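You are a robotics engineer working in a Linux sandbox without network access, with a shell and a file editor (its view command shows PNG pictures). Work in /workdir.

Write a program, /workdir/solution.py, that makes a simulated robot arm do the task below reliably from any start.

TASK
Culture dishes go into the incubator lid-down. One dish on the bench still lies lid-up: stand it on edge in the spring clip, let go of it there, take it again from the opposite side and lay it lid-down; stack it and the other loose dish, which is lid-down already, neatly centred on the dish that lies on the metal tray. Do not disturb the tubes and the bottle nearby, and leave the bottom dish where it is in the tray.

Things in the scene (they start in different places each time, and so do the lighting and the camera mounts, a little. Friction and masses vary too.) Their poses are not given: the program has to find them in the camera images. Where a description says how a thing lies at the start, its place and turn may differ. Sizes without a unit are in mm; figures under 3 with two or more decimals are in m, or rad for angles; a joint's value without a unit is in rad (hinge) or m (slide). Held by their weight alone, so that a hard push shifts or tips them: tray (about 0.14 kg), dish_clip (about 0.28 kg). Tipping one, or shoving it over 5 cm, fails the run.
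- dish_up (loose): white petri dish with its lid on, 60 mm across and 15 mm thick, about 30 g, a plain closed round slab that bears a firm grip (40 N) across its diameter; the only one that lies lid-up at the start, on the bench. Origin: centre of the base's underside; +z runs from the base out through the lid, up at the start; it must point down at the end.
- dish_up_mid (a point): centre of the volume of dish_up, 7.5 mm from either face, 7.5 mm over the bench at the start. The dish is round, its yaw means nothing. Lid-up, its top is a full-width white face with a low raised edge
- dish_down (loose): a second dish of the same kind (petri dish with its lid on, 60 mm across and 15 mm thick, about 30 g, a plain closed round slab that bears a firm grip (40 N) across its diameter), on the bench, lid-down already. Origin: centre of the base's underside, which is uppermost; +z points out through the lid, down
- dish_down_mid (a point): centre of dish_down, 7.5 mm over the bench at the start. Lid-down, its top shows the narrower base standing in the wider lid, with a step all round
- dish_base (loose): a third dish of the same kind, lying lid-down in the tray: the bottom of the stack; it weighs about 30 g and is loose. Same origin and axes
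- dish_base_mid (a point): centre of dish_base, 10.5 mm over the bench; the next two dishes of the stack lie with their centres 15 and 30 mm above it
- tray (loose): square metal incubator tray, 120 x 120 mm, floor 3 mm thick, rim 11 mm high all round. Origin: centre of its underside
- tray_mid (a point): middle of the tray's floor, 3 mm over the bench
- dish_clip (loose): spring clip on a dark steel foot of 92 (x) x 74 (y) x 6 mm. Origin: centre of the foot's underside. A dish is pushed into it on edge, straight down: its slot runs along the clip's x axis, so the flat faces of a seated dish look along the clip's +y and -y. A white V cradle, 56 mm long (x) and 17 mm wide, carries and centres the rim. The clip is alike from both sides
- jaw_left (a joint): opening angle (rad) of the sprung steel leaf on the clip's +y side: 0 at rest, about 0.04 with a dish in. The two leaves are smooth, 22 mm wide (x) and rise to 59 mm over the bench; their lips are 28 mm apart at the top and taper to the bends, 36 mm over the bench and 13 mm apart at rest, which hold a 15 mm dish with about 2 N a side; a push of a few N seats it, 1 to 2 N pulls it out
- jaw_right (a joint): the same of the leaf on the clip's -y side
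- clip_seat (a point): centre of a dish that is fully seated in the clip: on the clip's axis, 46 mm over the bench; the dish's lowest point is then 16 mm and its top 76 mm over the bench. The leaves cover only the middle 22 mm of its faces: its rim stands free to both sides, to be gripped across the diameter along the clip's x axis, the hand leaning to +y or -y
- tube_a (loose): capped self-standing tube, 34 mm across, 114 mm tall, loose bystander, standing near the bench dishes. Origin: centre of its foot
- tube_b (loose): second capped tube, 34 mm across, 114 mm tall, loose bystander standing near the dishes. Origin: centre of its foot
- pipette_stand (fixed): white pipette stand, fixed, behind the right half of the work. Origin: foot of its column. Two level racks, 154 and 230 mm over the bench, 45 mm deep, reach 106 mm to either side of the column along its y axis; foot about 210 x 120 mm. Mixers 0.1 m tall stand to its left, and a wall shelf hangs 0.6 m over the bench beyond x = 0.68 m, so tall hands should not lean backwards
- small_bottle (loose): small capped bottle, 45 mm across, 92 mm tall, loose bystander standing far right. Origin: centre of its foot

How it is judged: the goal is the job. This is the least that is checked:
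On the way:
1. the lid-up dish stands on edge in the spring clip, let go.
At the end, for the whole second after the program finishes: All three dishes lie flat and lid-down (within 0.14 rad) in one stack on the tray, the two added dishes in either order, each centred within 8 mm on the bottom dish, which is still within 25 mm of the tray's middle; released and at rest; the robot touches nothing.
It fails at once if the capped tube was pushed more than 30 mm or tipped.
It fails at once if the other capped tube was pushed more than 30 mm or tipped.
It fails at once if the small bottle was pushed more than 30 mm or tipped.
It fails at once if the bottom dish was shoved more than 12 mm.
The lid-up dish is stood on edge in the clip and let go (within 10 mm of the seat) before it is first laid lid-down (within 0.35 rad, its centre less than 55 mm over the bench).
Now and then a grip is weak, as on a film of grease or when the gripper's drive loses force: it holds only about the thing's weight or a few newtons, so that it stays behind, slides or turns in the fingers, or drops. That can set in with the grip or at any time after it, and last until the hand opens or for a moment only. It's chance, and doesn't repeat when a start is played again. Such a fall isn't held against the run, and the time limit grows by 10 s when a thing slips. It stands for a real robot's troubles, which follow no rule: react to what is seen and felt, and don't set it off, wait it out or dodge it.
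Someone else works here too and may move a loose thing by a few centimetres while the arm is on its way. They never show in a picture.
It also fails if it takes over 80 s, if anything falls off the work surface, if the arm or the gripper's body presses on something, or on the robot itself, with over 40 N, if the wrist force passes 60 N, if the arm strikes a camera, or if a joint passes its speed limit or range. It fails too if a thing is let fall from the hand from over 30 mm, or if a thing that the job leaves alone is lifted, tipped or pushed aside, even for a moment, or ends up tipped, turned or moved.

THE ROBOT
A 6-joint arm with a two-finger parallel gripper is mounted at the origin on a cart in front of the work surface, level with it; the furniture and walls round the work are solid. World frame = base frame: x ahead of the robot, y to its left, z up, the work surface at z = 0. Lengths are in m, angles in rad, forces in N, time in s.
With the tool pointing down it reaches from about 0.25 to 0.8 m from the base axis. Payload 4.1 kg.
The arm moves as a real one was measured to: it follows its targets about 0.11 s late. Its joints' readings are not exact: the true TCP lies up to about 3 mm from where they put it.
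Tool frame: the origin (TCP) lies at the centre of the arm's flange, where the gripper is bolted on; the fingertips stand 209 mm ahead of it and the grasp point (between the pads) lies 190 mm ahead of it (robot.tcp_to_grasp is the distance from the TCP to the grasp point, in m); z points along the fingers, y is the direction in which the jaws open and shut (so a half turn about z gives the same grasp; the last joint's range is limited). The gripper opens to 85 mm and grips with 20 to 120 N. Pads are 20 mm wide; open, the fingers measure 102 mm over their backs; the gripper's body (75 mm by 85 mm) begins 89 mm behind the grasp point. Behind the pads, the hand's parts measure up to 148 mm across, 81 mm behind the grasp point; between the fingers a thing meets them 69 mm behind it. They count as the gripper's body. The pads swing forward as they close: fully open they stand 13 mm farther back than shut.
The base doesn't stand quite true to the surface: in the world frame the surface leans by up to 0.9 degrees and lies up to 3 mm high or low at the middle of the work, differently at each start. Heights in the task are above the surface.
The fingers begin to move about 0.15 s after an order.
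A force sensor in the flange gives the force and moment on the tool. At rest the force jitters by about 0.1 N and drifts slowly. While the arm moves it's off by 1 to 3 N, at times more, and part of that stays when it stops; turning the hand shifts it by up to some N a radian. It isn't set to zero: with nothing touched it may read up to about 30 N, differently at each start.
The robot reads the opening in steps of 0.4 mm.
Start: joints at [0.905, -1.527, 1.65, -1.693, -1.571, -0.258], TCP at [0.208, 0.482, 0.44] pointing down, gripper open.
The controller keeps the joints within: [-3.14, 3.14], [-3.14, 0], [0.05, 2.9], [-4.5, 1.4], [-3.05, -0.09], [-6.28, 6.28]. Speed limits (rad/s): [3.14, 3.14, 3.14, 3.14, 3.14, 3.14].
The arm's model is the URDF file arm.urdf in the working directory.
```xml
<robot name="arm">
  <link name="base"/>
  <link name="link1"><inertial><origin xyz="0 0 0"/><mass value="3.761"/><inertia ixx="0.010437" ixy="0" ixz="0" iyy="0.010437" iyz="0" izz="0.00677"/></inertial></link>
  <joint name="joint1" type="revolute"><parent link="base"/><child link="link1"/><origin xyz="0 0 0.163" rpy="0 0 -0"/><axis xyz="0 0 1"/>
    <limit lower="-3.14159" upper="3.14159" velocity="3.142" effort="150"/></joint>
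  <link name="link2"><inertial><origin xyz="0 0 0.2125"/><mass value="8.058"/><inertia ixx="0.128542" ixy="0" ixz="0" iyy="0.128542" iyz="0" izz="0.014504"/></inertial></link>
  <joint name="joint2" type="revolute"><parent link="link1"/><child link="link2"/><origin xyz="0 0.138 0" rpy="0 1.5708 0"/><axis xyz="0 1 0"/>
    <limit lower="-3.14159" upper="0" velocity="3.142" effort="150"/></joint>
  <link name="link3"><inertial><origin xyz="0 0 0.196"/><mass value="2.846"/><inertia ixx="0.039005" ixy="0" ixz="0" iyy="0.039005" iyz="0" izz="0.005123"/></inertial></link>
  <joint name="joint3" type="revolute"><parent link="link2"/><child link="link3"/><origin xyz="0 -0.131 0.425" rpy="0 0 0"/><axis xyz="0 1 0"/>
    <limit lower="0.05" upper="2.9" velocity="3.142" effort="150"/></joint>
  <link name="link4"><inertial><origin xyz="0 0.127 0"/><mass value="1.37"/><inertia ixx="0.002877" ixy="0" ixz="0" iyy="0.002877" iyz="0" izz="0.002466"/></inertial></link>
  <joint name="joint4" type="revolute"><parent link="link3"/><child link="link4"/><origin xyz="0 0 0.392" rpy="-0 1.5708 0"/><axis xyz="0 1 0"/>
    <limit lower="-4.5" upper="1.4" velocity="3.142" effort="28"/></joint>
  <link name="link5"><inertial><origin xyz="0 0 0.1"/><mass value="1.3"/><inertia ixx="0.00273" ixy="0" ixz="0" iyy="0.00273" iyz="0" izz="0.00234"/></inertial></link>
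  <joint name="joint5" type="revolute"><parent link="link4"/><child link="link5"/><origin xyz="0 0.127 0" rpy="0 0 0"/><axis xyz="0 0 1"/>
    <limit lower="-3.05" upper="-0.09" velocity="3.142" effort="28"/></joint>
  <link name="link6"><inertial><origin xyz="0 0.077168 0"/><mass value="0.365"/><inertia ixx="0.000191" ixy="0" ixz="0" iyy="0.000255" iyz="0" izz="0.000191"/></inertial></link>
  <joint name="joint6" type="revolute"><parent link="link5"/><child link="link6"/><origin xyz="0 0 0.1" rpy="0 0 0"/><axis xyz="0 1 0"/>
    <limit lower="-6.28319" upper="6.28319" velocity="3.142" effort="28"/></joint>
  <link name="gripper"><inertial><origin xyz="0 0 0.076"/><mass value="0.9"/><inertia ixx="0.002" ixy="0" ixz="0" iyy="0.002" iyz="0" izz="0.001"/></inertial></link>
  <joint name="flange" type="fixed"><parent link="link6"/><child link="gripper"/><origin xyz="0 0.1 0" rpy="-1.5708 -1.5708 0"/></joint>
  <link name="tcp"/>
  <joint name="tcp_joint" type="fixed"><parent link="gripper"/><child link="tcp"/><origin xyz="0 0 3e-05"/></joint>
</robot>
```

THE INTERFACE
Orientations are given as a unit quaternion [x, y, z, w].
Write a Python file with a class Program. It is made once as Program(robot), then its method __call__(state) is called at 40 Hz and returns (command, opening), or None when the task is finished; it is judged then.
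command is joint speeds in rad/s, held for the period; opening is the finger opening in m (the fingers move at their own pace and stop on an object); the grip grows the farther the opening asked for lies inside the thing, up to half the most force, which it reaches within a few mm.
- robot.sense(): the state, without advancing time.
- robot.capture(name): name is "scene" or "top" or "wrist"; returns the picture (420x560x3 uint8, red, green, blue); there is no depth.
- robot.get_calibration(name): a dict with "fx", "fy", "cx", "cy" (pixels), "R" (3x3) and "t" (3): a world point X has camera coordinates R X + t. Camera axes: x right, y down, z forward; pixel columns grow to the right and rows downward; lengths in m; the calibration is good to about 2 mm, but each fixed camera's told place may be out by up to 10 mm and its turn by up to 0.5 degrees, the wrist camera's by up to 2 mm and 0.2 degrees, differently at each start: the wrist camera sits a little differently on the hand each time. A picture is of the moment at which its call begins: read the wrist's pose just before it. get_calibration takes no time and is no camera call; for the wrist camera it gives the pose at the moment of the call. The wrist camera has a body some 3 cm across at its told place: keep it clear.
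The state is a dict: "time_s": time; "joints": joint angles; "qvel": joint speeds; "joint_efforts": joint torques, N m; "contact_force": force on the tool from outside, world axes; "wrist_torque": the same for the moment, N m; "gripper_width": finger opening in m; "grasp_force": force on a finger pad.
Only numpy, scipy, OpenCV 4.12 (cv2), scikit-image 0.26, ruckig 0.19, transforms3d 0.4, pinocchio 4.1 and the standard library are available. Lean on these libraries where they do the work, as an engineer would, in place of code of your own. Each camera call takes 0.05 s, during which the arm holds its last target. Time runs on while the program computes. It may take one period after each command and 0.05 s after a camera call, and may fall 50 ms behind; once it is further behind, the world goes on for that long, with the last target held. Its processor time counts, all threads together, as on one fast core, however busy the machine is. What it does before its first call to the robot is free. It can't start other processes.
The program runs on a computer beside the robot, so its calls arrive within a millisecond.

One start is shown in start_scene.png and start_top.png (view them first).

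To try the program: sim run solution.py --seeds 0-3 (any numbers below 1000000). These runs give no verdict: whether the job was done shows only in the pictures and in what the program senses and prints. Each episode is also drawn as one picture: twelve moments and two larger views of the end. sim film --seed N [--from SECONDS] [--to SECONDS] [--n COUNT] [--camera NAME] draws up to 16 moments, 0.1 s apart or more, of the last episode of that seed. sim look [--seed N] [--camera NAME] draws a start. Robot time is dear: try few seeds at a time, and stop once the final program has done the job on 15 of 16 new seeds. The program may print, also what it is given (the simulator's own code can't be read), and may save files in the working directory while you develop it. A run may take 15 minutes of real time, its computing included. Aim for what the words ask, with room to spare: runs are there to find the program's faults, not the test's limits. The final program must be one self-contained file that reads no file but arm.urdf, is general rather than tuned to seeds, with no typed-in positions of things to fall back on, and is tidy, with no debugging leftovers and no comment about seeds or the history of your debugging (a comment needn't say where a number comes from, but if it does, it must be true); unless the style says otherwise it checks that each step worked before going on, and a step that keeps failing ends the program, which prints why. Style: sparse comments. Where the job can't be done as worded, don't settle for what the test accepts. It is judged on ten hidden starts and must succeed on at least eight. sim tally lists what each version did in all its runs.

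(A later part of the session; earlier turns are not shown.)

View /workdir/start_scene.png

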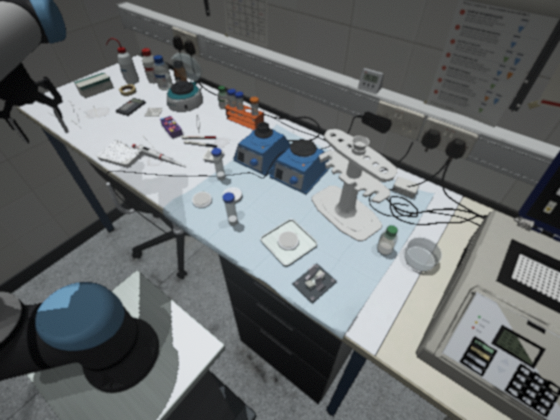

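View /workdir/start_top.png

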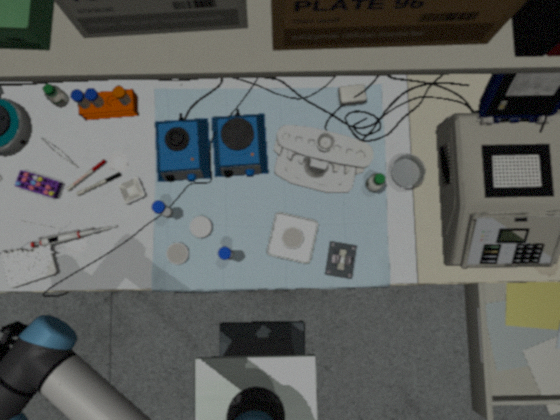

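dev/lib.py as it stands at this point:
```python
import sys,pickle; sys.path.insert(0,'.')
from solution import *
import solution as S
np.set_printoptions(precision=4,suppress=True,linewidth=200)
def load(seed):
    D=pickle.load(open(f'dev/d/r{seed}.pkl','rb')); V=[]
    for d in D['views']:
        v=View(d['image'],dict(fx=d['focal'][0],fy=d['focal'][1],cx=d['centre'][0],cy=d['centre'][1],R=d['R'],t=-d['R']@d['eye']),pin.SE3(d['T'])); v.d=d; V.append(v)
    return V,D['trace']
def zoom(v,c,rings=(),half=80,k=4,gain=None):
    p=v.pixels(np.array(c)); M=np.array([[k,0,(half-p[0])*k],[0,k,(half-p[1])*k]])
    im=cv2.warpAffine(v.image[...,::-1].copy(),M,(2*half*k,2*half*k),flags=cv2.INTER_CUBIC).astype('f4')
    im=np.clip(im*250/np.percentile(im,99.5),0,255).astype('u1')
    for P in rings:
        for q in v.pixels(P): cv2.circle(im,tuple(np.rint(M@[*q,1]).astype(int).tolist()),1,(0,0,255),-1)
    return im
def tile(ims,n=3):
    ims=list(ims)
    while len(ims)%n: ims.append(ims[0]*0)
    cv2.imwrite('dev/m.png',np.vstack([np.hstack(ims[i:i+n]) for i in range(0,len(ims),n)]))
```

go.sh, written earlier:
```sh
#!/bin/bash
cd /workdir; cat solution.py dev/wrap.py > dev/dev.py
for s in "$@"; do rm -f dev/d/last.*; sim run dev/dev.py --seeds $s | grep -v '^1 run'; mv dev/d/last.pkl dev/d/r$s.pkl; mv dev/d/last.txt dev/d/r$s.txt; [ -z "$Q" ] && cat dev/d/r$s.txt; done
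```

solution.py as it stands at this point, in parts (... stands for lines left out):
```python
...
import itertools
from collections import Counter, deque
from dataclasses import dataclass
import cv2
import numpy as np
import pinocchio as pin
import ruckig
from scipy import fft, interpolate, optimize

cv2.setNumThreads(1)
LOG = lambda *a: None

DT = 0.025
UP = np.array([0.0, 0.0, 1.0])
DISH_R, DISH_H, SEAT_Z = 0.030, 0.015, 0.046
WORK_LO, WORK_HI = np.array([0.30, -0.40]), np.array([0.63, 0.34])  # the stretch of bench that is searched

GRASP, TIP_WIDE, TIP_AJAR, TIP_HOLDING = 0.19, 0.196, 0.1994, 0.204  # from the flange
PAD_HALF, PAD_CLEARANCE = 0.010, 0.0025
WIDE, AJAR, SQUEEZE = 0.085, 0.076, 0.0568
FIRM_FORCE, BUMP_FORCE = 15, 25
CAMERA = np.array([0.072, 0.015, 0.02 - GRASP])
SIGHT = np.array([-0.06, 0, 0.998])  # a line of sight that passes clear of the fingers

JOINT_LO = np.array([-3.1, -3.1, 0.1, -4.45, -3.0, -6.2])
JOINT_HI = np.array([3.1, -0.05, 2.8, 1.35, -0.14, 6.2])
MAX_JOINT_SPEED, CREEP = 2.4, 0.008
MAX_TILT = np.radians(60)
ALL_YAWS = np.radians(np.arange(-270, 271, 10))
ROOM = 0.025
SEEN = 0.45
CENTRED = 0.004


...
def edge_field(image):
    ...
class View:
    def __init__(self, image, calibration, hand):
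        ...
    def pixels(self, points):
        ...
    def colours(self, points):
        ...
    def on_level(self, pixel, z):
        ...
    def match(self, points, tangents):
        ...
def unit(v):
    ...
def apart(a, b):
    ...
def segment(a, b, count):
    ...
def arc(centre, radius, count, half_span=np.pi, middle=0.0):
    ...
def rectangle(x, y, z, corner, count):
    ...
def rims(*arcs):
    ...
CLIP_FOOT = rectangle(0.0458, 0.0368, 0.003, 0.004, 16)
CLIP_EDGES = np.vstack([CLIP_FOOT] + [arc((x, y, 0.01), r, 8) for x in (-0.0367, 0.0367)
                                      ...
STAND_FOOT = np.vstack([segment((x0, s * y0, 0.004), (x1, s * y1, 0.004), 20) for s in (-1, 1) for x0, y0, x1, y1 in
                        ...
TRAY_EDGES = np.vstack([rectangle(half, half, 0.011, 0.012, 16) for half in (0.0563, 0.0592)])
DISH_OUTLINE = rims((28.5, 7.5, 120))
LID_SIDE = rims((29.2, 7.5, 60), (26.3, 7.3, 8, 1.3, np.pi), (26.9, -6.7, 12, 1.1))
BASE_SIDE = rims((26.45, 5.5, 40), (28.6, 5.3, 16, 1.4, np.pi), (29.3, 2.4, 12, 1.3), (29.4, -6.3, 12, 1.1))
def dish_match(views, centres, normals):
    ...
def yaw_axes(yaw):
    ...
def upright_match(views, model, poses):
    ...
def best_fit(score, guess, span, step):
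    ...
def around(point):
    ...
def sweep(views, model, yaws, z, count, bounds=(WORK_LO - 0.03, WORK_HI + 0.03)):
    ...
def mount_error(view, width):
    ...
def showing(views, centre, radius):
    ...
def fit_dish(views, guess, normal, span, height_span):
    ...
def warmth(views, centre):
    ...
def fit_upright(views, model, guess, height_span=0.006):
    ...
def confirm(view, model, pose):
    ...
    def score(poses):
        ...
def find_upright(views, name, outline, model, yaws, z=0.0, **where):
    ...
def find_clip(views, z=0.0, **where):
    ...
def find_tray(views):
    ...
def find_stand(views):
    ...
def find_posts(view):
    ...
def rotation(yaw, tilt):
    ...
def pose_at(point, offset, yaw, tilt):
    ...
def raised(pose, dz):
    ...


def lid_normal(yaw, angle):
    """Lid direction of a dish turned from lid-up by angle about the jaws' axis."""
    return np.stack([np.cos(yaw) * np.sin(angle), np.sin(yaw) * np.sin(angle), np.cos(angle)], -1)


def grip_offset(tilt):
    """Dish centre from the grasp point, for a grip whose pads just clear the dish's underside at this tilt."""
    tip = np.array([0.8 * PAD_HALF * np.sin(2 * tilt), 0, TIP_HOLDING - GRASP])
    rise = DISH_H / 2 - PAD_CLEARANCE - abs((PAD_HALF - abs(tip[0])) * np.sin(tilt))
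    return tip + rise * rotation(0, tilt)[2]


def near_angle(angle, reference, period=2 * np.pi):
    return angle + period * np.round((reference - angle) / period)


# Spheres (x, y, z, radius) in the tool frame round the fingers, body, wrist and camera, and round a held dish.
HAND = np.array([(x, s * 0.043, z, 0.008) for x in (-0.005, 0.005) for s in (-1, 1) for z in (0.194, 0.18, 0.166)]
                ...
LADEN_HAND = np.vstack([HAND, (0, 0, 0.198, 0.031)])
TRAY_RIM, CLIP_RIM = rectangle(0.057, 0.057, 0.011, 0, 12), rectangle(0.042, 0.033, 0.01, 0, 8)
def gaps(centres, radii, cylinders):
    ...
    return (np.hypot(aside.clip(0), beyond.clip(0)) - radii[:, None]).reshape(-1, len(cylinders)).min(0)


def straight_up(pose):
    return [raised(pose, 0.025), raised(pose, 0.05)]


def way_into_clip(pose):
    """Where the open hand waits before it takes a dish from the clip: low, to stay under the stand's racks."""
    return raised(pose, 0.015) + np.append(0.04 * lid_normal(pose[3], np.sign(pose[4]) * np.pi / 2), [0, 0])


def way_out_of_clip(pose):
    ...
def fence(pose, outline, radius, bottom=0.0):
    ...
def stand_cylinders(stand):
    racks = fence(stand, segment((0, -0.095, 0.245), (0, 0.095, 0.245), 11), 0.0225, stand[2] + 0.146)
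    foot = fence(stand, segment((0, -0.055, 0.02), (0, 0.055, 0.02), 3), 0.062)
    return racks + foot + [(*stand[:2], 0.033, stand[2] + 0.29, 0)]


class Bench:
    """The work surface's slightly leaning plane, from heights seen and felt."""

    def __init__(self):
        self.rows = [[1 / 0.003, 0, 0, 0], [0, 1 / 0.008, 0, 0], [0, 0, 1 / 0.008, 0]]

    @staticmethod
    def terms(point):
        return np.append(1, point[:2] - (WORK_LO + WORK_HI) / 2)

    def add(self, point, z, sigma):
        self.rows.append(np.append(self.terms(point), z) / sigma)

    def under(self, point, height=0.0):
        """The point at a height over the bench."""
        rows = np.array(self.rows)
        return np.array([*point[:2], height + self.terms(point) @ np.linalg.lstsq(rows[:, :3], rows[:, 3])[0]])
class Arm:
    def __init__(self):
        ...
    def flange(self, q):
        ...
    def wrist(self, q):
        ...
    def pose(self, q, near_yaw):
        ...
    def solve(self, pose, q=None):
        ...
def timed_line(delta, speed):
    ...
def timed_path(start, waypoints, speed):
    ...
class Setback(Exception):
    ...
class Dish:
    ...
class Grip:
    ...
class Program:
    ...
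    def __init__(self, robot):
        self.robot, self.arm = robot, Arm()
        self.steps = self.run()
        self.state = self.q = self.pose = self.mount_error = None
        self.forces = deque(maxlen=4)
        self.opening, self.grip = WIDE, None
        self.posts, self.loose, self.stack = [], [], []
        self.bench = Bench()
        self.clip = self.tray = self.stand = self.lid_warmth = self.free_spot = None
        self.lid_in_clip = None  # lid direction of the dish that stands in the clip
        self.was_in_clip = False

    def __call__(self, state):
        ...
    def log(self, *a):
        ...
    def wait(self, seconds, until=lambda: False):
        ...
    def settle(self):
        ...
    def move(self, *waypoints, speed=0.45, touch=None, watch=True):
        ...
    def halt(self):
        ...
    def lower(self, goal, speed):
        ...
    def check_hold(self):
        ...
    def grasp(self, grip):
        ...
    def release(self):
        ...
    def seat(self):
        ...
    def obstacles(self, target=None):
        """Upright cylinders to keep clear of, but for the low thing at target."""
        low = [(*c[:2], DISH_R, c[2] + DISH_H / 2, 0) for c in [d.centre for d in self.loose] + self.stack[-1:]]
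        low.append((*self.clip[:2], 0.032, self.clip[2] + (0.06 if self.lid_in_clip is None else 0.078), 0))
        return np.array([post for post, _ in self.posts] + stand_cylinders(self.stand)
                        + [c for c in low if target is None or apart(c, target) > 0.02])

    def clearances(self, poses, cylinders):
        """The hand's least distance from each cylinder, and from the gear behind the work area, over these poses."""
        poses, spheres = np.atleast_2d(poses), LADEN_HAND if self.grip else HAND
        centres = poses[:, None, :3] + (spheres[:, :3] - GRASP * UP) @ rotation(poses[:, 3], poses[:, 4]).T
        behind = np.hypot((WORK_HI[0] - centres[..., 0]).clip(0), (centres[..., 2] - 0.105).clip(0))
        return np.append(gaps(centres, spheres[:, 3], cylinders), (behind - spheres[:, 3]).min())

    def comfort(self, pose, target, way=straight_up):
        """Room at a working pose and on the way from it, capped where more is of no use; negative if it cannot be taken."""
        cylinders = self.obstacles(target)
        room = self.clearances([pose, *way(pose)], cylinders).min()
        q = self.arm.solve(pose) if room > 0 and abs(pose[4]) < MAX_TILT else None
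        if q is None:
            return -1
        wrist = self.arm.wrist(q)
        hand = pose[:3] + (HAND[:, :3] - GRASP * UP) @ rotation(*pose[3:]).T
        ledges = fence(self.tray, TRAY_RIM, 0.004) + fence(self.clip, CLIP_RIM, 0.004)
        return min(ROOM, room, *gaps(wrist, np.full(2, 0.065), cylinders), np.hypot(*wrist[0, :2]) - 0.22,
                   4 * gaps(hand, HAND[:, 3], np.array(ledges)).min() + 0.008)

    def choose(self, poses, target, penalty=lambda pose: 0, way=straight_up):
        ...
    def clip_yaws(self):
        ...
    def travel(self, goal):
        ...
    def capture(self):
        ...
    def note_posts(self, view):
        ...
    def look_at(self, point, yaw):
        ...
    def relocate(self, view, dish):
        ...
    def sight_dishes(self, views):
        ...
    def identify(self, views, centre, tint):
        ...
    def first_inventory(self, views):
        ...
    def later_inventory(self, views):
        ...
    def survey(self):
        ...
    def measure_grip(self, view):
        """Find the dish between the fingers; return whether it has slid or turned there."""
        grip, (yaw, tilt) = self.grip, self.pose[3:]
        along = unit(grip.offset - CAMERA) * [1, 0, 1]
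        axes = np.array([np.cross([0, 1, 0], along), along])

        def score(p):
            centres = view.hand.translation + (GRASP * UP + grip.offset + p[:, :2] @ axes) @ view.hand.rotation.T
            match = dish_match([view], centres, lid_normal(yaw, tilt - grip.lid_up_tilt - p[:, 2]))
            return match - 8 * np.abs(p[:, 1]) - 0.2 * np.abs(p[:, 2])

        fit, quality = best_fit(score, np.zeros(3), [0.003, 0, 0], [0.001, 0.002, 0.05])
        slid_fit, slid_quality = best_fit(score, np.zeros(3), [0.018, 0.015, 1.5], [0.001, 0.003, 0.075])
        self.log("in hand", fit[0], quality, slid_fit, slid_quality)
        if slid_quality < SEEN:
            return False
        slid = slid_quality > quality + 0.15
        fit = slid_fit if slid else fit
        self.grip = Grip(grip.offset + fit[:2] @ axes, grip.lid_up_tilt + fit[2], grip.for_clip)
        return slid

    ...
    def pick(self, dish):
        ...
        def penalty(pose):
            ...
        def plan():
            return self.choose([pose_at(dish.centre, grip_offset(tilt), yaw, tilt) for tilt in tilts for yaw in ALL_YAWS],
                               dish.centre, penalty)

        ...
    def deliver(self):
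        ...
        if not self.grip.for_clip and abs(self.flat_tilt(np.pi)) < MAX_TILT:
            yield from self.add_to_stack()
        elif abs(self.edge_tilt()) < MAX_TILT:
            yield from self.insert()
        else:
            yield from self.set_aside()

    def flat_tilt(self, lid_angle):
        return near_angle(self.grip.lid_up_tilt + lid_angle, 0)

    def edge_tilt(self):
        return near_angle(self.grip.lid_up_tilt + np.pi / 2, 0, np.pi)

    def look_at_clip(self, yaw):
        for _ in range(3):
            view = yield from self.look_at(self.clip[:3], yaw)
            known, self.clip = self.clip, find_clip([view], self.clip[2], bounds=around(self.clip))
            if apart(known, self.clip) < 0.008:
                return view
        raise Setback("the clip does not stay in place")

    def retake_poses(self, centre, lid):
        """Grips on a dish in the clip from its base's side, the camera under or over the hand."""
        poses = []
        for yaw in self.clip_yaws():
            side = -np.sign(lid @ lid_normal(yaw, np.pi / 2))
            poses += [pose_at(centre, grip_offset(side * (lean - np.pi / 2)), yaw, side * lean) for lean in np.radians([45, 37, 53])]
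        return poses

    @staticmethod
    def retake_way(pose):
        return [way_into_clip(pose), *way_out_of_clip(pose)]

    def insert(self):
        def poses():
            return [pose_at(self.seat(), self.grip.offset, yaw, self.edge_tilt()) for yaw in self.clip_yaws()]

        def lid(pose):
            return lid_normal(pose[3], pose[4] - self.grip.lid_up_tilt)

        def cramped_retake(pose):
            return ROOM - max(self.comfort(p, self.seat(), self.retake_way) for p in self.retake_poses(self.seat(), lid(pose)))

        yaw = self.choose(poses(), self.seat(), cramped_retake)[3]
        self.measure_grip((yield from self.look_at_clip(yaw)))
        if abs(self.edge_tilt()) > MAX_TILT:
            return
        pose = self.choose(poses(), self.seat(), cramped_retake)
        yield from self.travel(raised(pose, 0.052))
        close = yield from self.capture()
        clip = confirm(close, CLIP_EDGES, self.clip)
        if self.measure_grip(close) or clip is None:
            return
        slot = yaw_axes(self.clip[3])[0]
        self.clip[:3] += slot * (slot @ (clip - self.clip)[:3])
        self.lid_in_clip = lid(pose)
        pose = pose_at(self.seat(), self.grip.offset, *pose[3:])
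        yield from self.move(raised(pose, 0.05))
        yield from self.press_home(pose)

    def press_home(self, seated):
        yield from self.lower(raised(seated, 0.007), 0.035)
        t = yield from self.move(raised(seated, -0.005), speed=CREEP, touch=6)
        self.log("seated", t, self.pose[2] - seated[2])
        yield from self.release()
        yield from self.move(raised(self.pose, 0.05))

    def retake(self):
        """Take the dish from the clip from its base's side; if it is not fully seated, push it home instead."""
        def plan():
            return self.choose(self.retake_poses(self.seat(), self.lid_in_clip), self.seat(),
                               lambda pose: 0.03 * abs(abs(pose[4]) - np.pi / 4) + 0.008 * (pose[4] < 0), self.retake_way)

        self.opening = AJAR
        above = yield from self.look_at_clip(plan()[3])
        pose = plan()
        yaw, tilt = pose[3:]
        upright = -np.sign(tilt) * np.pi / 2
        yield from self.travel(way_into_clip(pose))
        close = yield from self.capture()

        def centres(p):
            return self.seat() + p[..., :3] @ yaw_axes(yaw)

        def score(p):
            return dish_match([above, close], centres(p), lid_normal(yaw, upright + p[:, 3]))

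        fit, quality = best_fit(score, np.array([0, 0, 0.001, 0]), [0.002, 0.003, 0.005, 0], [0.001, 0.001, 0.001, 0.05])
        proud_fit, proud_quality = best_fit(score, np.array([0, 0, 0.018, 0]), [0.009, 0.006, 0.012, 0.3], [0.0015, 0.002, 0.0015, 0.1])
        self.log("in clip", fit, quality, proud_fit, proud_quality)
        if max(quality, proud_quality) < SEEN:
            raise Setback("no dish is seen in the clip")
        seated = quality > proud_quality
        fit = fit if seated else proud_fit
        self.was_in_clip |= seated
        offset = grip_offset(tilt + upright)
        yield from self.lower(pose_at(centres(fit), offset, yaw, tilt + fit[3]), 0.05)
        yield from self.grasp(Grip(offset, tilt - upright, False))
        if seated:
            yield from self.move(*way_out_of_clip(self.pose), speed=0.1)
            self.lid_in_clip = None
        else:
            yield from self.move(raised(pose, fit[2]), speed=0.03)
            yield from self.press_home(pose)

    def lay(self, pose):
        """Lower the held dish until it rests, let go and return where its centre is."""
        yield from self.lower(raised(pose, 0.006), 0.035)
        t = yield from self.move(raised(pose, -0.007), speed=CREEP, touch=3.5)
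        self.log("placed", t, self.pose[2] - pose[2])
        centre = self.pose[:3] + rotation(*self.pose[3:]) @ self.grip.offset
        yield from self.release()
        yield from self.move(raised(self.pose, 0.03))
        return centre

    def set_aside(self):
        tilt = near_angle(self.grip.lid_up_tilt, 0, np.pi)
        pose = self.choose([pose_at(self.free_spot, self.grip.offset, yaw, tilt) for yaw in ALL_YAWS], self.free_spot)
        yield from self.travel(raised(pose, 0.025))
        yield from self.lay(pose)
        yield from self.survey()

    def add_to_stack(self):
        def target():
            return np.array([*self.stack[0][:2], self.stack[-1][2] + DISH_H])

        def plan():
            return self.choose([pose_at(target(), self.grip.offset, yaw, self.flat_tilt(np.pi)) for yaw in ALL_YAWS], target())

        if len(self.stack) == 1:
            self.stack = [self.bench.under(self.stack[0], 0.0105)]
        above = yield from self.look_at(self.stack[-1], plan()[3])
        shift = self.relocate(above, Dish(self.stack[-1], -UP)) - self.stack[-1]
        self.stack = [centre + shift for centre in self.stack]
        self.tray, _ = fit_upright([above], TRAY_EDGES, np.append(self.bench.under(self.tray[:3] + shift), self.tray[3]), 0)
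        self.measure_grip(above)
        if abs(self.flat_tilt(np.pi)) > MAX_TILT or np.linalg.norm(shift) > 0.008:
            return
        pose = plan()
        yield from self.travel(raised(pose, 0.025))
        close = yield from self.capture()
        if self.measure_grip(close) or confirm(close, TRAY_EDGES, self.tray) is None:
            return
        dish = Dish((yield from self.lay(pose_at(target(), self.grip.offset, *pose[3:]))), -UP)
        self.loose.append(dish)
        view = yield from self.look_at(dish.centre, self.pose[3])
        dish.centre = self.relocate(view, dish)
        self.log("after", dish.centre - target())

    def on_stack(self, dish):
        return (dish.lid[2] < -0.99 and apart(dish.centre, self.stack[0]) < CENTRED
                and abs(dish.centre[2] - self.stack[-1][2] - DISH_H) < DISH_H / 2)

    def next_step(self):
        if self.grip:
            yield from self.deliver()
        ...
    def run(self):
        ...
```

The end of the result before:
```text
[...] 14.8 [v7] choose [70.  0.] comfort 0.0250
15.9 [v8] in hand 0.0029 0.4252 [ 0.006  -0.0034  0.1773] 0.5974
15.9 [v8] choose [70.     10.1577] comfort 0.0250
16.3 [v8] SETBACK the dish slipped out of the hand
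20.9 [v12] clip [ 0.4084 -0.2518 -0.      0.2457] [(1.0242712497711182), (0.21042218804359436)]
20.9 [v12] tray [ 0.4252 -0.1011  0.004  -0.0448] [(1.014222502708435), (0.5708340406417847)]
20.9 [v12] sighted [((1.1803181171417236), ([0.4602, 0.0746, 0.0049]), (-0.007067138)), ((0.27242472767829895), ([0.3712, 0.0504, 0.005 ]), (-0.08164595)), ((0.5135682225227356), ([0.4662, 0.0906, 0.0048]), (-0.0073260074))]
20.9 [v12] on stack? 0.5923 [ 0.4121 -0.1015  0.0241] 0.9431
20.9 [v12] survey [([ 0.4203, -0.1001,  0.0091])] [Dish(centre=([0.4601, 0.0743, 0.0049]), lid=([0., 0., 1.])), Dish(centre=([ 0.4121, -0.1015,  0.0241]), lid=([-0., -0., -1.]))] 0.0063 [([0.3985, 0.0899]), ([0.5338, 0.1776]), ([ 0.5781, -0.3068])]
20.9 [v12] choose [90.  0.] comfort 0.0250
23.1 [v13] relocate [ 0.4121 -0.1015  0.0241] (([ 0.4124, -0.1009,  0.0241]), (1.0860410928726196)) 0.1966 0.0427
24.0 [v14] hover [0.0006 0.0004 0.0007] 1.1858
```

```bash
cd /workdir; sim film --seed 22 --from 36.5 --to 38 --n 4 --camera scene; sim film --seed 22 --from 36.5 --to 38 --n 4 --camera top; python - <<'E'
import pickle,cv2,numpy as np
D=pickle.load(open('/workdir/dev/d/s0.pkl','rb'))
a=cv2.resize(D[0]['im'][90:300,380:560,::-1],None,fx=4,fy=4,interpolation=cv2.INTER_CUBIC)
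b=cv2.resize(D[1]['im'][190:400,380:560,::-1],None,fx=4,fy=4,interpolation=cv2.INTER_CUBIC)
cv2.imwrite('/workdir/dev/m.png',np.clip(np.hstack([a,b])*1.3,0,255).astype('u1'))
E
ls -t pics | head -2
```

View /workdir/dev/m.png

View /workdir/pics/part_2_22.png

```text
picture: /workdir/pics/part_2_22.png
picture: /workdir/pics/part_3_22.png
part_3_22.png
part_2_22.png
```

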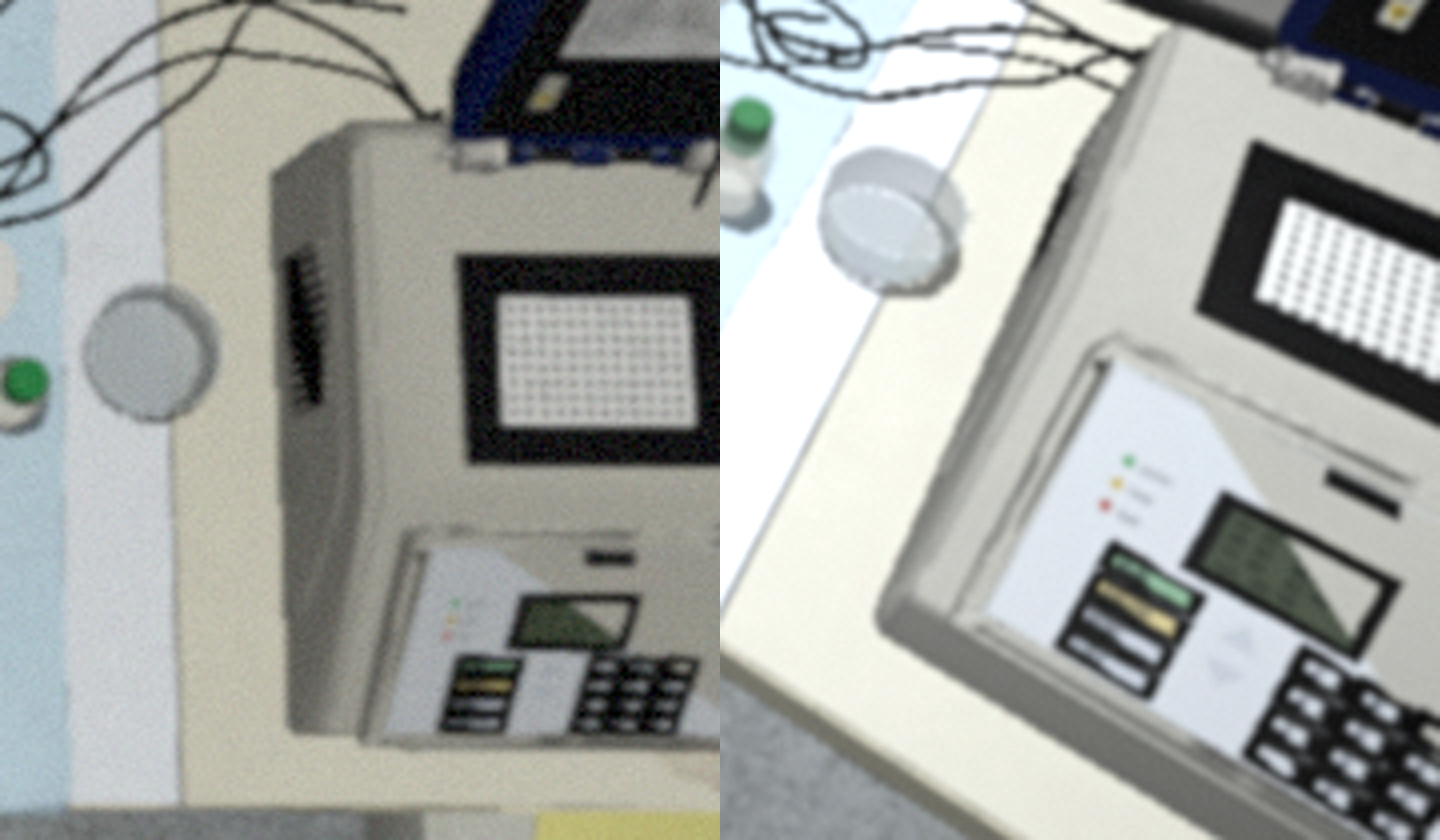

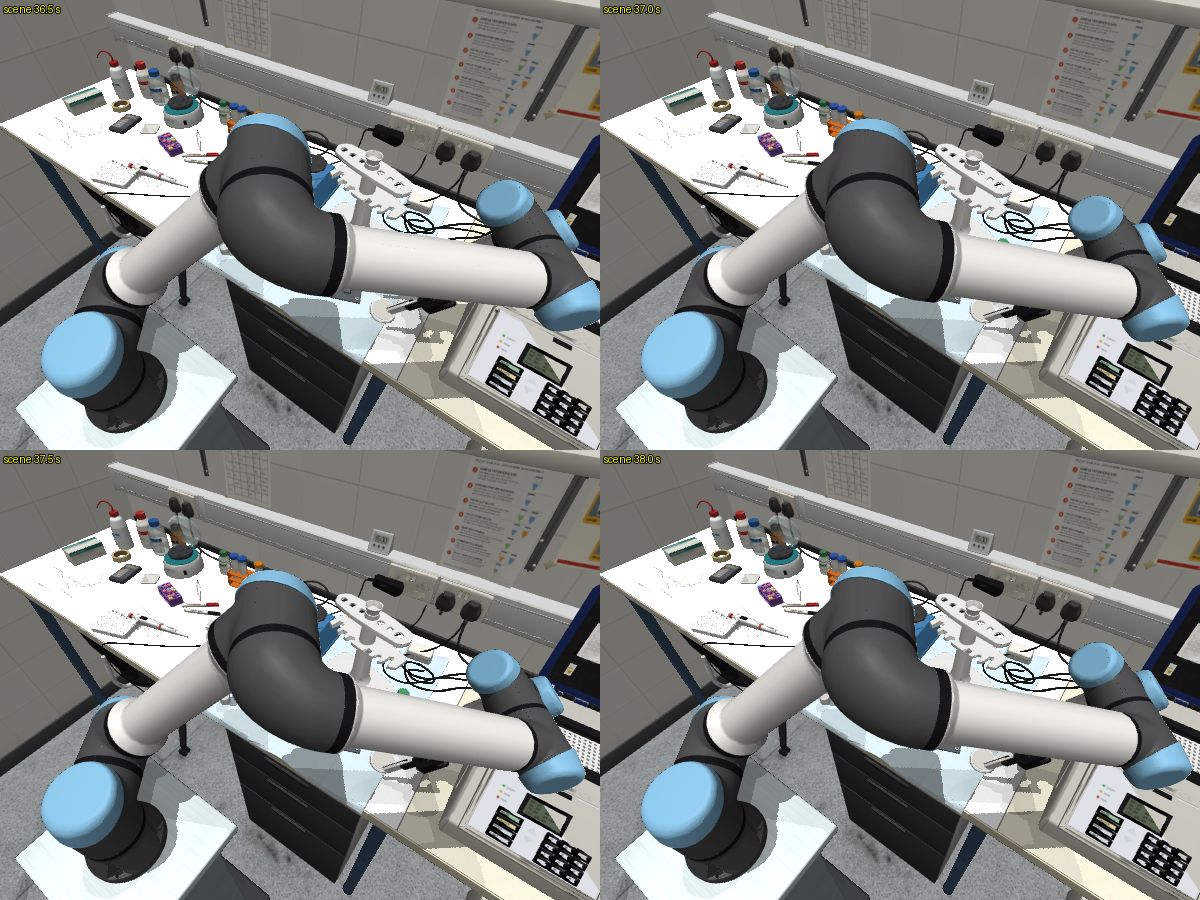

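```bash
cd /workdir; cat > dev/e6.py <<'E'
exec(open('dev/ed.py').read())
rep("""  # the stretch of bench that is searched
""","""  # the stretch of bench that is searched
GEAR_BEHIND, GEAR_RIGHT = (0.0, 0.105), (0.105, 0.165)  # keep-out beyond it: margin and height
""")
rep("MAX_TILT = np.radians(60)","MAX_TILT = np.radians(72)")
fn("grip_offset",'''
def grip_offset(tilt):
    """Dish centre from the grasp point, for a grip whose pads just clear a flat dish's underside at this tilt."""
    side = 1 if tilt > 0 else -1
    lowest_corner = np.array([side * PAD_HALF, 0, TIP_HOLDING - GRASP])
    level, _, up = rotation(0, tilt)
    return lowest_corner + side * PAD_HALF * (1.15 * abs(tilt) - 1) * level + (DISH_H / 2 - PAD_CLEARANCE) * up
''','')
rep("np.append(0.04 * lid_normal","np.append(0.035 * lid_normal")
rep("""return raised(pose, 0.015) + np.append""","""return raised(pose, 0.015) + np.append""")
fn("clearances",'''
    def clearances(self, poses, cylinders):
        """The hand's least distance from each cylinder, and from the gear beyond the work area, over these poses."""
        poses, spheres = np.atleast_2d(poses), LADEN_HAND if self.grip else HAND
        centres = poses[:, None, :3] + (spheres[:, :3] - GRASP * UP) @ rotation(poses[:, 3], poses[:, 4]).T
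        x, y, z = np.moveaxis(centres, -1, 0)
        gear = [(np.hypot((inside + margin).clip(0), (z - height).clip(0)) - spheres[:, 3]).min()
                for inside, (margin, height) in ((WORK_HI[0] - x, GEAR_BEHIND), (y - WORK_LO[1], GEAR_RIGHT))]
        return np.append(gaps(centres, spheres[:, 3], cylinders), gear)
''')
rep("""                   4 * gaps(hand, HAND[:, 3], np.array(ledges)).min() + 0.008)""","""                   4 * gaps(hand, HAND[:, 3], np.array(ledges)).min() + 0.008,
                   (hand[:, 2] - HAND[:, 3])[HAND[:, 2] < 0.14].min() - 0.01)""")
rep("np.radians([45, 37, 53])]\n        return poses","np.radians([45, 37, 53, 29, 21])]\n        return poses")
rep("""            return ROOM - max(self.comfort(p, self.seat(), self.retake_way) for p in self.retake_poses(self.seat(), lid(pose)))
""","""            return ROOM - max(self.comfort(p, self.seat(), self.retake_way) - self.retake_penalty(p)
                              for p in self.retake_poses(lid(pose)))
""")
rep("def retake_poses(self, centre, lid):","def retake_poses(self, lid):")
rep("""            poses += [pose_at(centre, grip_offset(side * (lean - np.pi / 2)), yaw, side * lean) for lean in np.radians([45, 37, 53, 29, 21])]""",
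"""            poses += [pose_at(self.seat(), grip_offset(side * (lean - np.pi / 2)), yaw, side * lean)
                      for lean in np.radians([45, 37, 53, 29, 21])]""")
rep("""    def insert(self):
""","""    @staticmethod
    def retake_penalty(pose):
        return 0.02 * abs(abs(pose[4]) - np.pi / 4) + 0.006 * (pose[4] < 0)

    def insert(self):
""")
rep("""            return self.choose(self.retake_poses(self.seat(), self.lid_in_clip), self.seat(),
                               lambda pose: 0.03 * abs(abs(pose[4]) - np.pi / 4) + 0.008 * (pose[4] < 0), self.retake_way)
""","""            return self.choose(self.retake_poses(self.lid_in_clip), self.seat(), self.retake_penalty, self.retake_way)
""")
# in-hand: no return value, callers compare tilts
rep("Find the dish between the fingers; return whether it has slid or turned there.","Find the dish between the fingers, where it may have slid or turned.")
rep("""        if slid_quality < SEEN:
            return False
        slid = slid_quality > quality + 0.15
        fit = slid_fit if slid else fit
        self.grip = Grip(grip.offset + fit[:2] @ axes, grip.lid_up_tilt + fit[2], grip.for_clip)
        return slid
""","""        if slid_quality > quality + 0.18:
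            fit, quality = slid_fit, slid_quality
        if quality > SEEN:
            self.grip = Grip(grip.offset + fit[:2] @ axes, grip.lid_up_tilt + fit[2], grip.for_clip)
""")
a=s.index("        clip = confirm(close, CLIP_EDGES"); b=s.index("    def press_home")
s=s[:a]+'''        self.measure_grip(close)
        clip = confirm(close, CLIP_EDGES, self.clip)
        if abs(self.edge_tilt() - pose[4]) > 0.15 or self.worth_another_look(clip is None):
            return
        if clip is not None:
            slot = yaw_axes(self.clip[3])[0]
            self.clip[:3] += slot * (slot @ (clip - self.clip)[:3])
        pose = pose_at(self.seat(), self.grip.offset, pose[3], self.edge_tilt())
        self.lid_in_clip = lid(pose)
        yield from self.move(raised(pose, 0.05))
        yield from self.press_home(pose)

'''+s[b:]
rep("""    def flat_tilt(self""","""    def worth_another_look(self, seems_moved):
        \"\"\"A slanted close view may raise a doubt once; the next view from above settles it.\"\"\"
        self.doubted = seems_moved and not self.doubted
        return self.doubted

    def flat_tilt(self""")
rep("        self.was_in_clip = False\n","        self.was_in_clip = self.doubted = False\n")
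a=s.index("        shift = self.relocate(above, Dish(self.stack[-1]"); b=s.index("        self.loose.append(dish)\n        view")
s=s[:a]+'''        self.measure_grip(above)
        known, top = self.stack[-1], self.relocate(above, Dish(self.stack[-1], -UP))
        tray, _ = best_fit(lambda p: upright_match([above], TRAY_EDGES, p), np.append(self.bench.under(self.tray), self.tray[3]),
                           [0.008 + apart(top, known)] * 2 + [0, 0.03], [0.0012, 0.0012, 0.002, 0.03])
        knocked_aside = len(self.stack) > 1 and apart(top, known) > 0.005 and apart(tray, self.tray) < 0.005
        self.log("tray", tray - self.tray, _)
        self.stack = self.stack[:-1] + [top] if knocked_aside else [centre + top - known for centre in self.stack]
        self.tray = tray
        if apart(top, self.stack[0]) > 1.5 * CENTRED:
            self.loose.append(Dish(self.stack.pop(), -UP))
            return (yield from self.set_aside())
        if abs(self.flat_tilt(np.pi)) > MAX_TILT or apart(top, known) > 0.01:
            return
        pose = plan()
        yield from self.travel(raised(pose, 0.025))
        close = yield from self.capture()
        self.measure_grip(close)
        if abs(self.flat_tilt(np.pi) - pose[4]) > 0.15 or self.worth_another_look(confirm(close, TRAY_EDGES, tray) is None):
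            return
        dish = Dish((yield from self.lay(pose_at(target(), self.grip.offset, pose[3], self.flat_tilt(np.pi)))), -UP)
'''+s[b:]
rep("""        yield from self.lower(raised(pose, 0.006), 0.035)
""","""        yield from self.move(raised(pose, 0.024))
        yield from self.lower(raised(pose, 0.006), 0.035)
""")
rep("""        yield from self.lay(pose)
        yield from self.survey()
""","""        lid = UP * np.sign(np.cos(tilt - self.grip.lid_up_tilt))
        self.loose.append(Dish((yield from self.lay(pose)), lid))
""")
save()
E
python dev/e6.py; cat > dev/t11.py <<'E'
from lib import *
rng=np.random.default_rng(1); U=rng.uniform
import collections
print(grip_offset(0),grip_offset(np.pi/4),grip_offset(-1.2))
res=collections.defaultdict(list)
for n in range(250):
    P=Program(None); P.pose=np.array([.45,0,.1,1.5,0]); P.stand=np.array([.6555,-.1693,0,-.258])
    A=np.array([U(.36,.41),U(.065,.14)]); B=np.array([U(.5,.575),U(.15,.245)])
    ds=[]
    while len(ds)<2:
        d=np.array([U(.4,.565),U(.06,.23),.0075])
        if min(apart(d,A),apart(d,B))>.066 and all(apart(d,e)>.08 for e in ds): ds.append(d)
    while 1:
        L=[U(.41,.52),U(-.12,-.025),0];R=[U(.405,.53),U(-.3,-.21),0]
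        if apart(L,R)>.145 and apart(L,A)>.115: break
    if n%2: L,R=R,L
    P.clip=np.array([*L,U(-.4,.4)]); P.tray=np.array([*R,U(-.3,.3)]); P.stack=[P.tray[:3]+[U(-.01,.01),U(-.01,.01),.0255]]
    P.posts=[(np.array([*A,.018,.114,0]),1),(np.array([*B,.018,.114,0]),1)]
    while 1:
        b=np.array([U(.56,.63),U(-.32,-.28)])
        if apart(b,P.clip)>.1 and apart(b,P.tray)>.1: break
        if rng.random()<.01: b=np.array([.63,-.33]);break
    P.posts.append((np.array([*b,.024,.092,0]),1))
    P.loose=[Dish(d,UP) for d in ds]
    Y=ALL_YAWS[9:45]
    res['down'].append(max(P.comfort(pose_at(ds[0],grip_offset(t),y,t),ds[0]) for t in np.radians([0,25,-25]) for y in Y))
    P.loose=P.loose[1:]
    res['up'].append(max(P.comfort(pose_at(ds[1],grip_offset(t),y,t),ds[1]) for t in np.radians([45,37,53,-45]) for y in Y))
    P.loose=[]; best=(-2,)
    for y in P.clip_yaws()[:2]:
        a=P.comfort(pose_at(P.seat(),grip_offset(np.pi/4),y,-np.pi/4),P.seat())
        r=max(P.retake_poses(lid_normal(y,-np.pi/2)),key=lambda r:P.comfort(r,P.seat(),P.retake_way)-P.retake_penalty(r))
        best=max(best,(min(a,P.comfort(r,P.seat(),P.retake_way)),a,np.degrees(r[4])))
    res['clip'].append(best[0]); res['lean'].append(best[2])
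    if best[0]<.003: print(P.clip,A,b,np.array(best))
    t=np.radians(best[2]); t-=np.sign(t)*np.pi/2; tg=P.stack[0]+.015*UP
    res['place'].append(max(P.comfort(pose_at(tg,grip_offset(t),y,t),tg) for y in Y))
for k,v in res.items(): print(k,np.percentile(v,[0,1,3,10,50]))
print(collections.Counter(np.round(res['lean'])))
E
OMP_NUM_THREADS=1 python dev/t11.py
```

```text
[0.    0.    0.009] [0.0058 0.     0.0111] [-0.0067  0.      0.0086]
[ 0.5055 -0.2411  0.      0.0878] [0.3842 0.1374] [ 0.5897 -0.3118] [-1.     0.025 45.   ]
[ 0.5078 -0.2387  0.      0.1308] [0.4055 0.1287] [ 0.5835 -0.3125] [-1.     0.025 45.   ]
[ 0.4242 -0.0375  0.     -0.2789] [0.3934 0.0777] [ 0.5935 -0.2872] [ 0.0012  0.025  21.    ]
[ 0.5065 -0.2443  0.      0.0964] [0.3978 0.0971] [ 0.5967 -0.2898] [ 0.0012  0.025  21.    ]
[ 0.5216 -0.2888  0.     -0.391 ] [0.4071 0.1119] [ 0.6215 -0.3158] [-1.      0.0221 45.    ]
[ 0.5298 -0.2242  0.     -0.2684] [0.3613 0.1051] [ 0.6012 -0.3034] [ 0.0014  0.0014 21.    ]
[ 0.5186 -0.2492  0.      0.0446] [0.4017 0.0992] [ 0.6048 -0.3066] [-1.      0.0224 45.    ]
[ 0.517  -0.2995  0.     -0.398 ] [0.3931 0.0876] [ 0.6227 -0.2996] [-1.      0.0179 45.    ]
[ 0.5294 -0.2363  0.     -0.0758] [0.4084 0.0673] [ 0.6056 -0.3197] [ 0.0023  0.0131 21.    ]
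[ 0.4879 -0.233   0.      0.2266] [0.4067 0.0819] [ 0.5783 -0.2833] [-1.     0.025 45.   ]
[ 0.5255 -0.2841  0.      0.3583] [0.3965 0.0657] [ 0.6261 -0.2872] [ 0.0029  0.025  21.    ]
[ 0.5088 -0.237   0.      0.2335] [0.3993 0.0976] [ 0.6114 -0.2874] [ 0.0002  0.025  37.    ]
down [0.0025 0.0053 0.0097 0.0175 0.025 ]
up [0.0017 0.0061 0.0114 0.0198 0.025 ]
clip [-1.     -1.      0.0012  0.008   0.025 ]
lean [-37.  21.  21.  21.  45.]
place [0.0217 0.025  0.025  0.025  0.025 ]
Counter({np.float64(45.0): 147, np.float64(21.0): 60, np.float64(29.0): 32, np.float64(37.0): 9, np.float64(53.0): 1, np.float64(-37.0): 1})
```

```bash
cd /workdir; cat > dev/e7.py <<'E'
exec(open('dev/ed.py').read())
fn("way_into_clip",'''
def ways_into_clip(pose):
    """Where the open hand can wait before it takes a dish from the clip: beside it, under the racks, or over it."""
    return [raised(pose, 0.015) + np.append(0.035 * lid_normal(pose[3], np.sign(pose[4]) * np.pi / 2), [0, 0]),
            raised(pose, 0.045)]
''','')
rep("""    @staticmethod
    def retake_way(pose):
        return [way_into_clip(pose), *way_out_of_clip(pose)]
""","""    def way_into_clip(self, pose):
        cylinders = self.obstacles(self.clip)
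        return max(ways_into_clip(pose), key=lambda p: min(*self.clearances(p, cylinders), ROOM))

    def retake_way(self, pose):
        return [self.way_into_clip(pose), *way_out_of_clip(pose)]
""")
rep("self.travel(way_into_clip(pose))","self.travel(self.way_into_clip(pose))")
save()
E
python dev/e7.py; OMP_NUM_THREADS=1 python dev/t11.py;  run(){ echo "== seed $1 inj $2"; Q=1 INJ="$2" dev/go.sh $1; }; run 22 "(2,3.6,0.4,0.062)"; run 23 "(2,4.6,9,0.0593)"; run 24 "(3,1.3,0.4,0.062)"; run 25 "(3,2.6,0.4,0.062)"
```

```text
[0.    0.    0.009] [0.0058 0.     0.0111] [-0.0067  0.      0.0086]
[ 0.5065 -0.2443  0.      0.0964] [0.3978 0.0971] [ 0.5967 -0.2898] [ 0.0023  0.025  21.    ]
[ 0.5298 -0.2242  0.     -0.2684] [0.3613 0.1051] [ 0.6012 -0.3034] [ 0.0014  0.0014 21.    ]
[ 0.4639 -0.281   0.      0.1462] [0.3875 0.1149] [ 0.5684 -0.3145] [ 0.0018  0.025  45.    ]
[ 0.5255 -0.2841  0.      0.3583] [0.3965 0.0657] [ 0.6261 -0.2872] [ 0.0029  0.025  21.    ]
down [0.0025 0.0053 0.0097 0.0175 0.025 ]
up [0.0017 0.0061 0.0114 0.0198 0.025 ]
clip [0.0014 0.0026 0.0047 0.0144 0.025 ]
lean [21. 21. 21. 21. 45.]
place [0.025 0.025 0.025 0.025 0.025]
Counter({np.float64(45.0): 148, np.float64(37.0): 36, np.float64(29.0): 33, np.float64(21.0): 32, np.float64(53.0): 1})
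== seed 22 inj (2,3.6,0.4,0.062)
seed 22: ran (54.18 s, 4.26 s of it while the program computed)
  peaks (forces smoothed over 0.04 s; joint_speed as a share of its limit): {'wrist_N': 9.23, 'joint_speed': 0.57}
  printed:
    27.7 s: the dish slipped out of the hand
    40.5 s: there is no room for the hand
    45.0 s: there is no room for the hand
    48.4 s: there is no room for the hand
    52.2 s: there is no room for the hand
    Giving up: there is no room for the hand, again and again.
seed 22 drawn, picture: /workdir/pics/film_38_22.png
== seed 23 inj (2,4.6,9,0.0593)
seed 23: ran (52.65 s, 2.5 s of it while the program computed)
  peaks (forces smoothed over 0.04 s; joint_speed as a share of its limit): {'wrist_N': 9.91, 'joint_speed': 0.67}; upsets: ['dish_up was moved 27 mm at 2.0 s']
  printed:
    All three dishes are stacked lid-down.
seed 23 drawn, picture: /workdir/pics/film_39_23.png
== seed 24 inj (3,1.3,0.4,0.062)
seed 24: ran (52.73 s, 2.08 s of it while the program computed)
  peaks (forces smoothed over 0.04 s; joint_speed as a share of its limit): {'wrist_N': 11.41, 'joint_speed': 0.72}; upsets: ['dish_up was moved 35 mm at 2.0 s']
  printed:
    All three dishes are stacked lid-down.
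seed 24 drawn, picture: /workdir/pics/film_40_24.png
== seed 25 inj (3,2.6,0.4,0.062)
seed 25: ran (59.58 s, 3.11 s of it while the program computed)
  peaks (forces smoothed over 0.04 s; joint_speed as a share of its limit): {'wrist_N': 9.36, 'joint_speed': 0.75}
  printed:
    42.5 s: the dish slipped out of the hand
    All three dishes are stacked lid-down.
seed 25 drawn, picture: /workdir/pics/film_41_25.png
```

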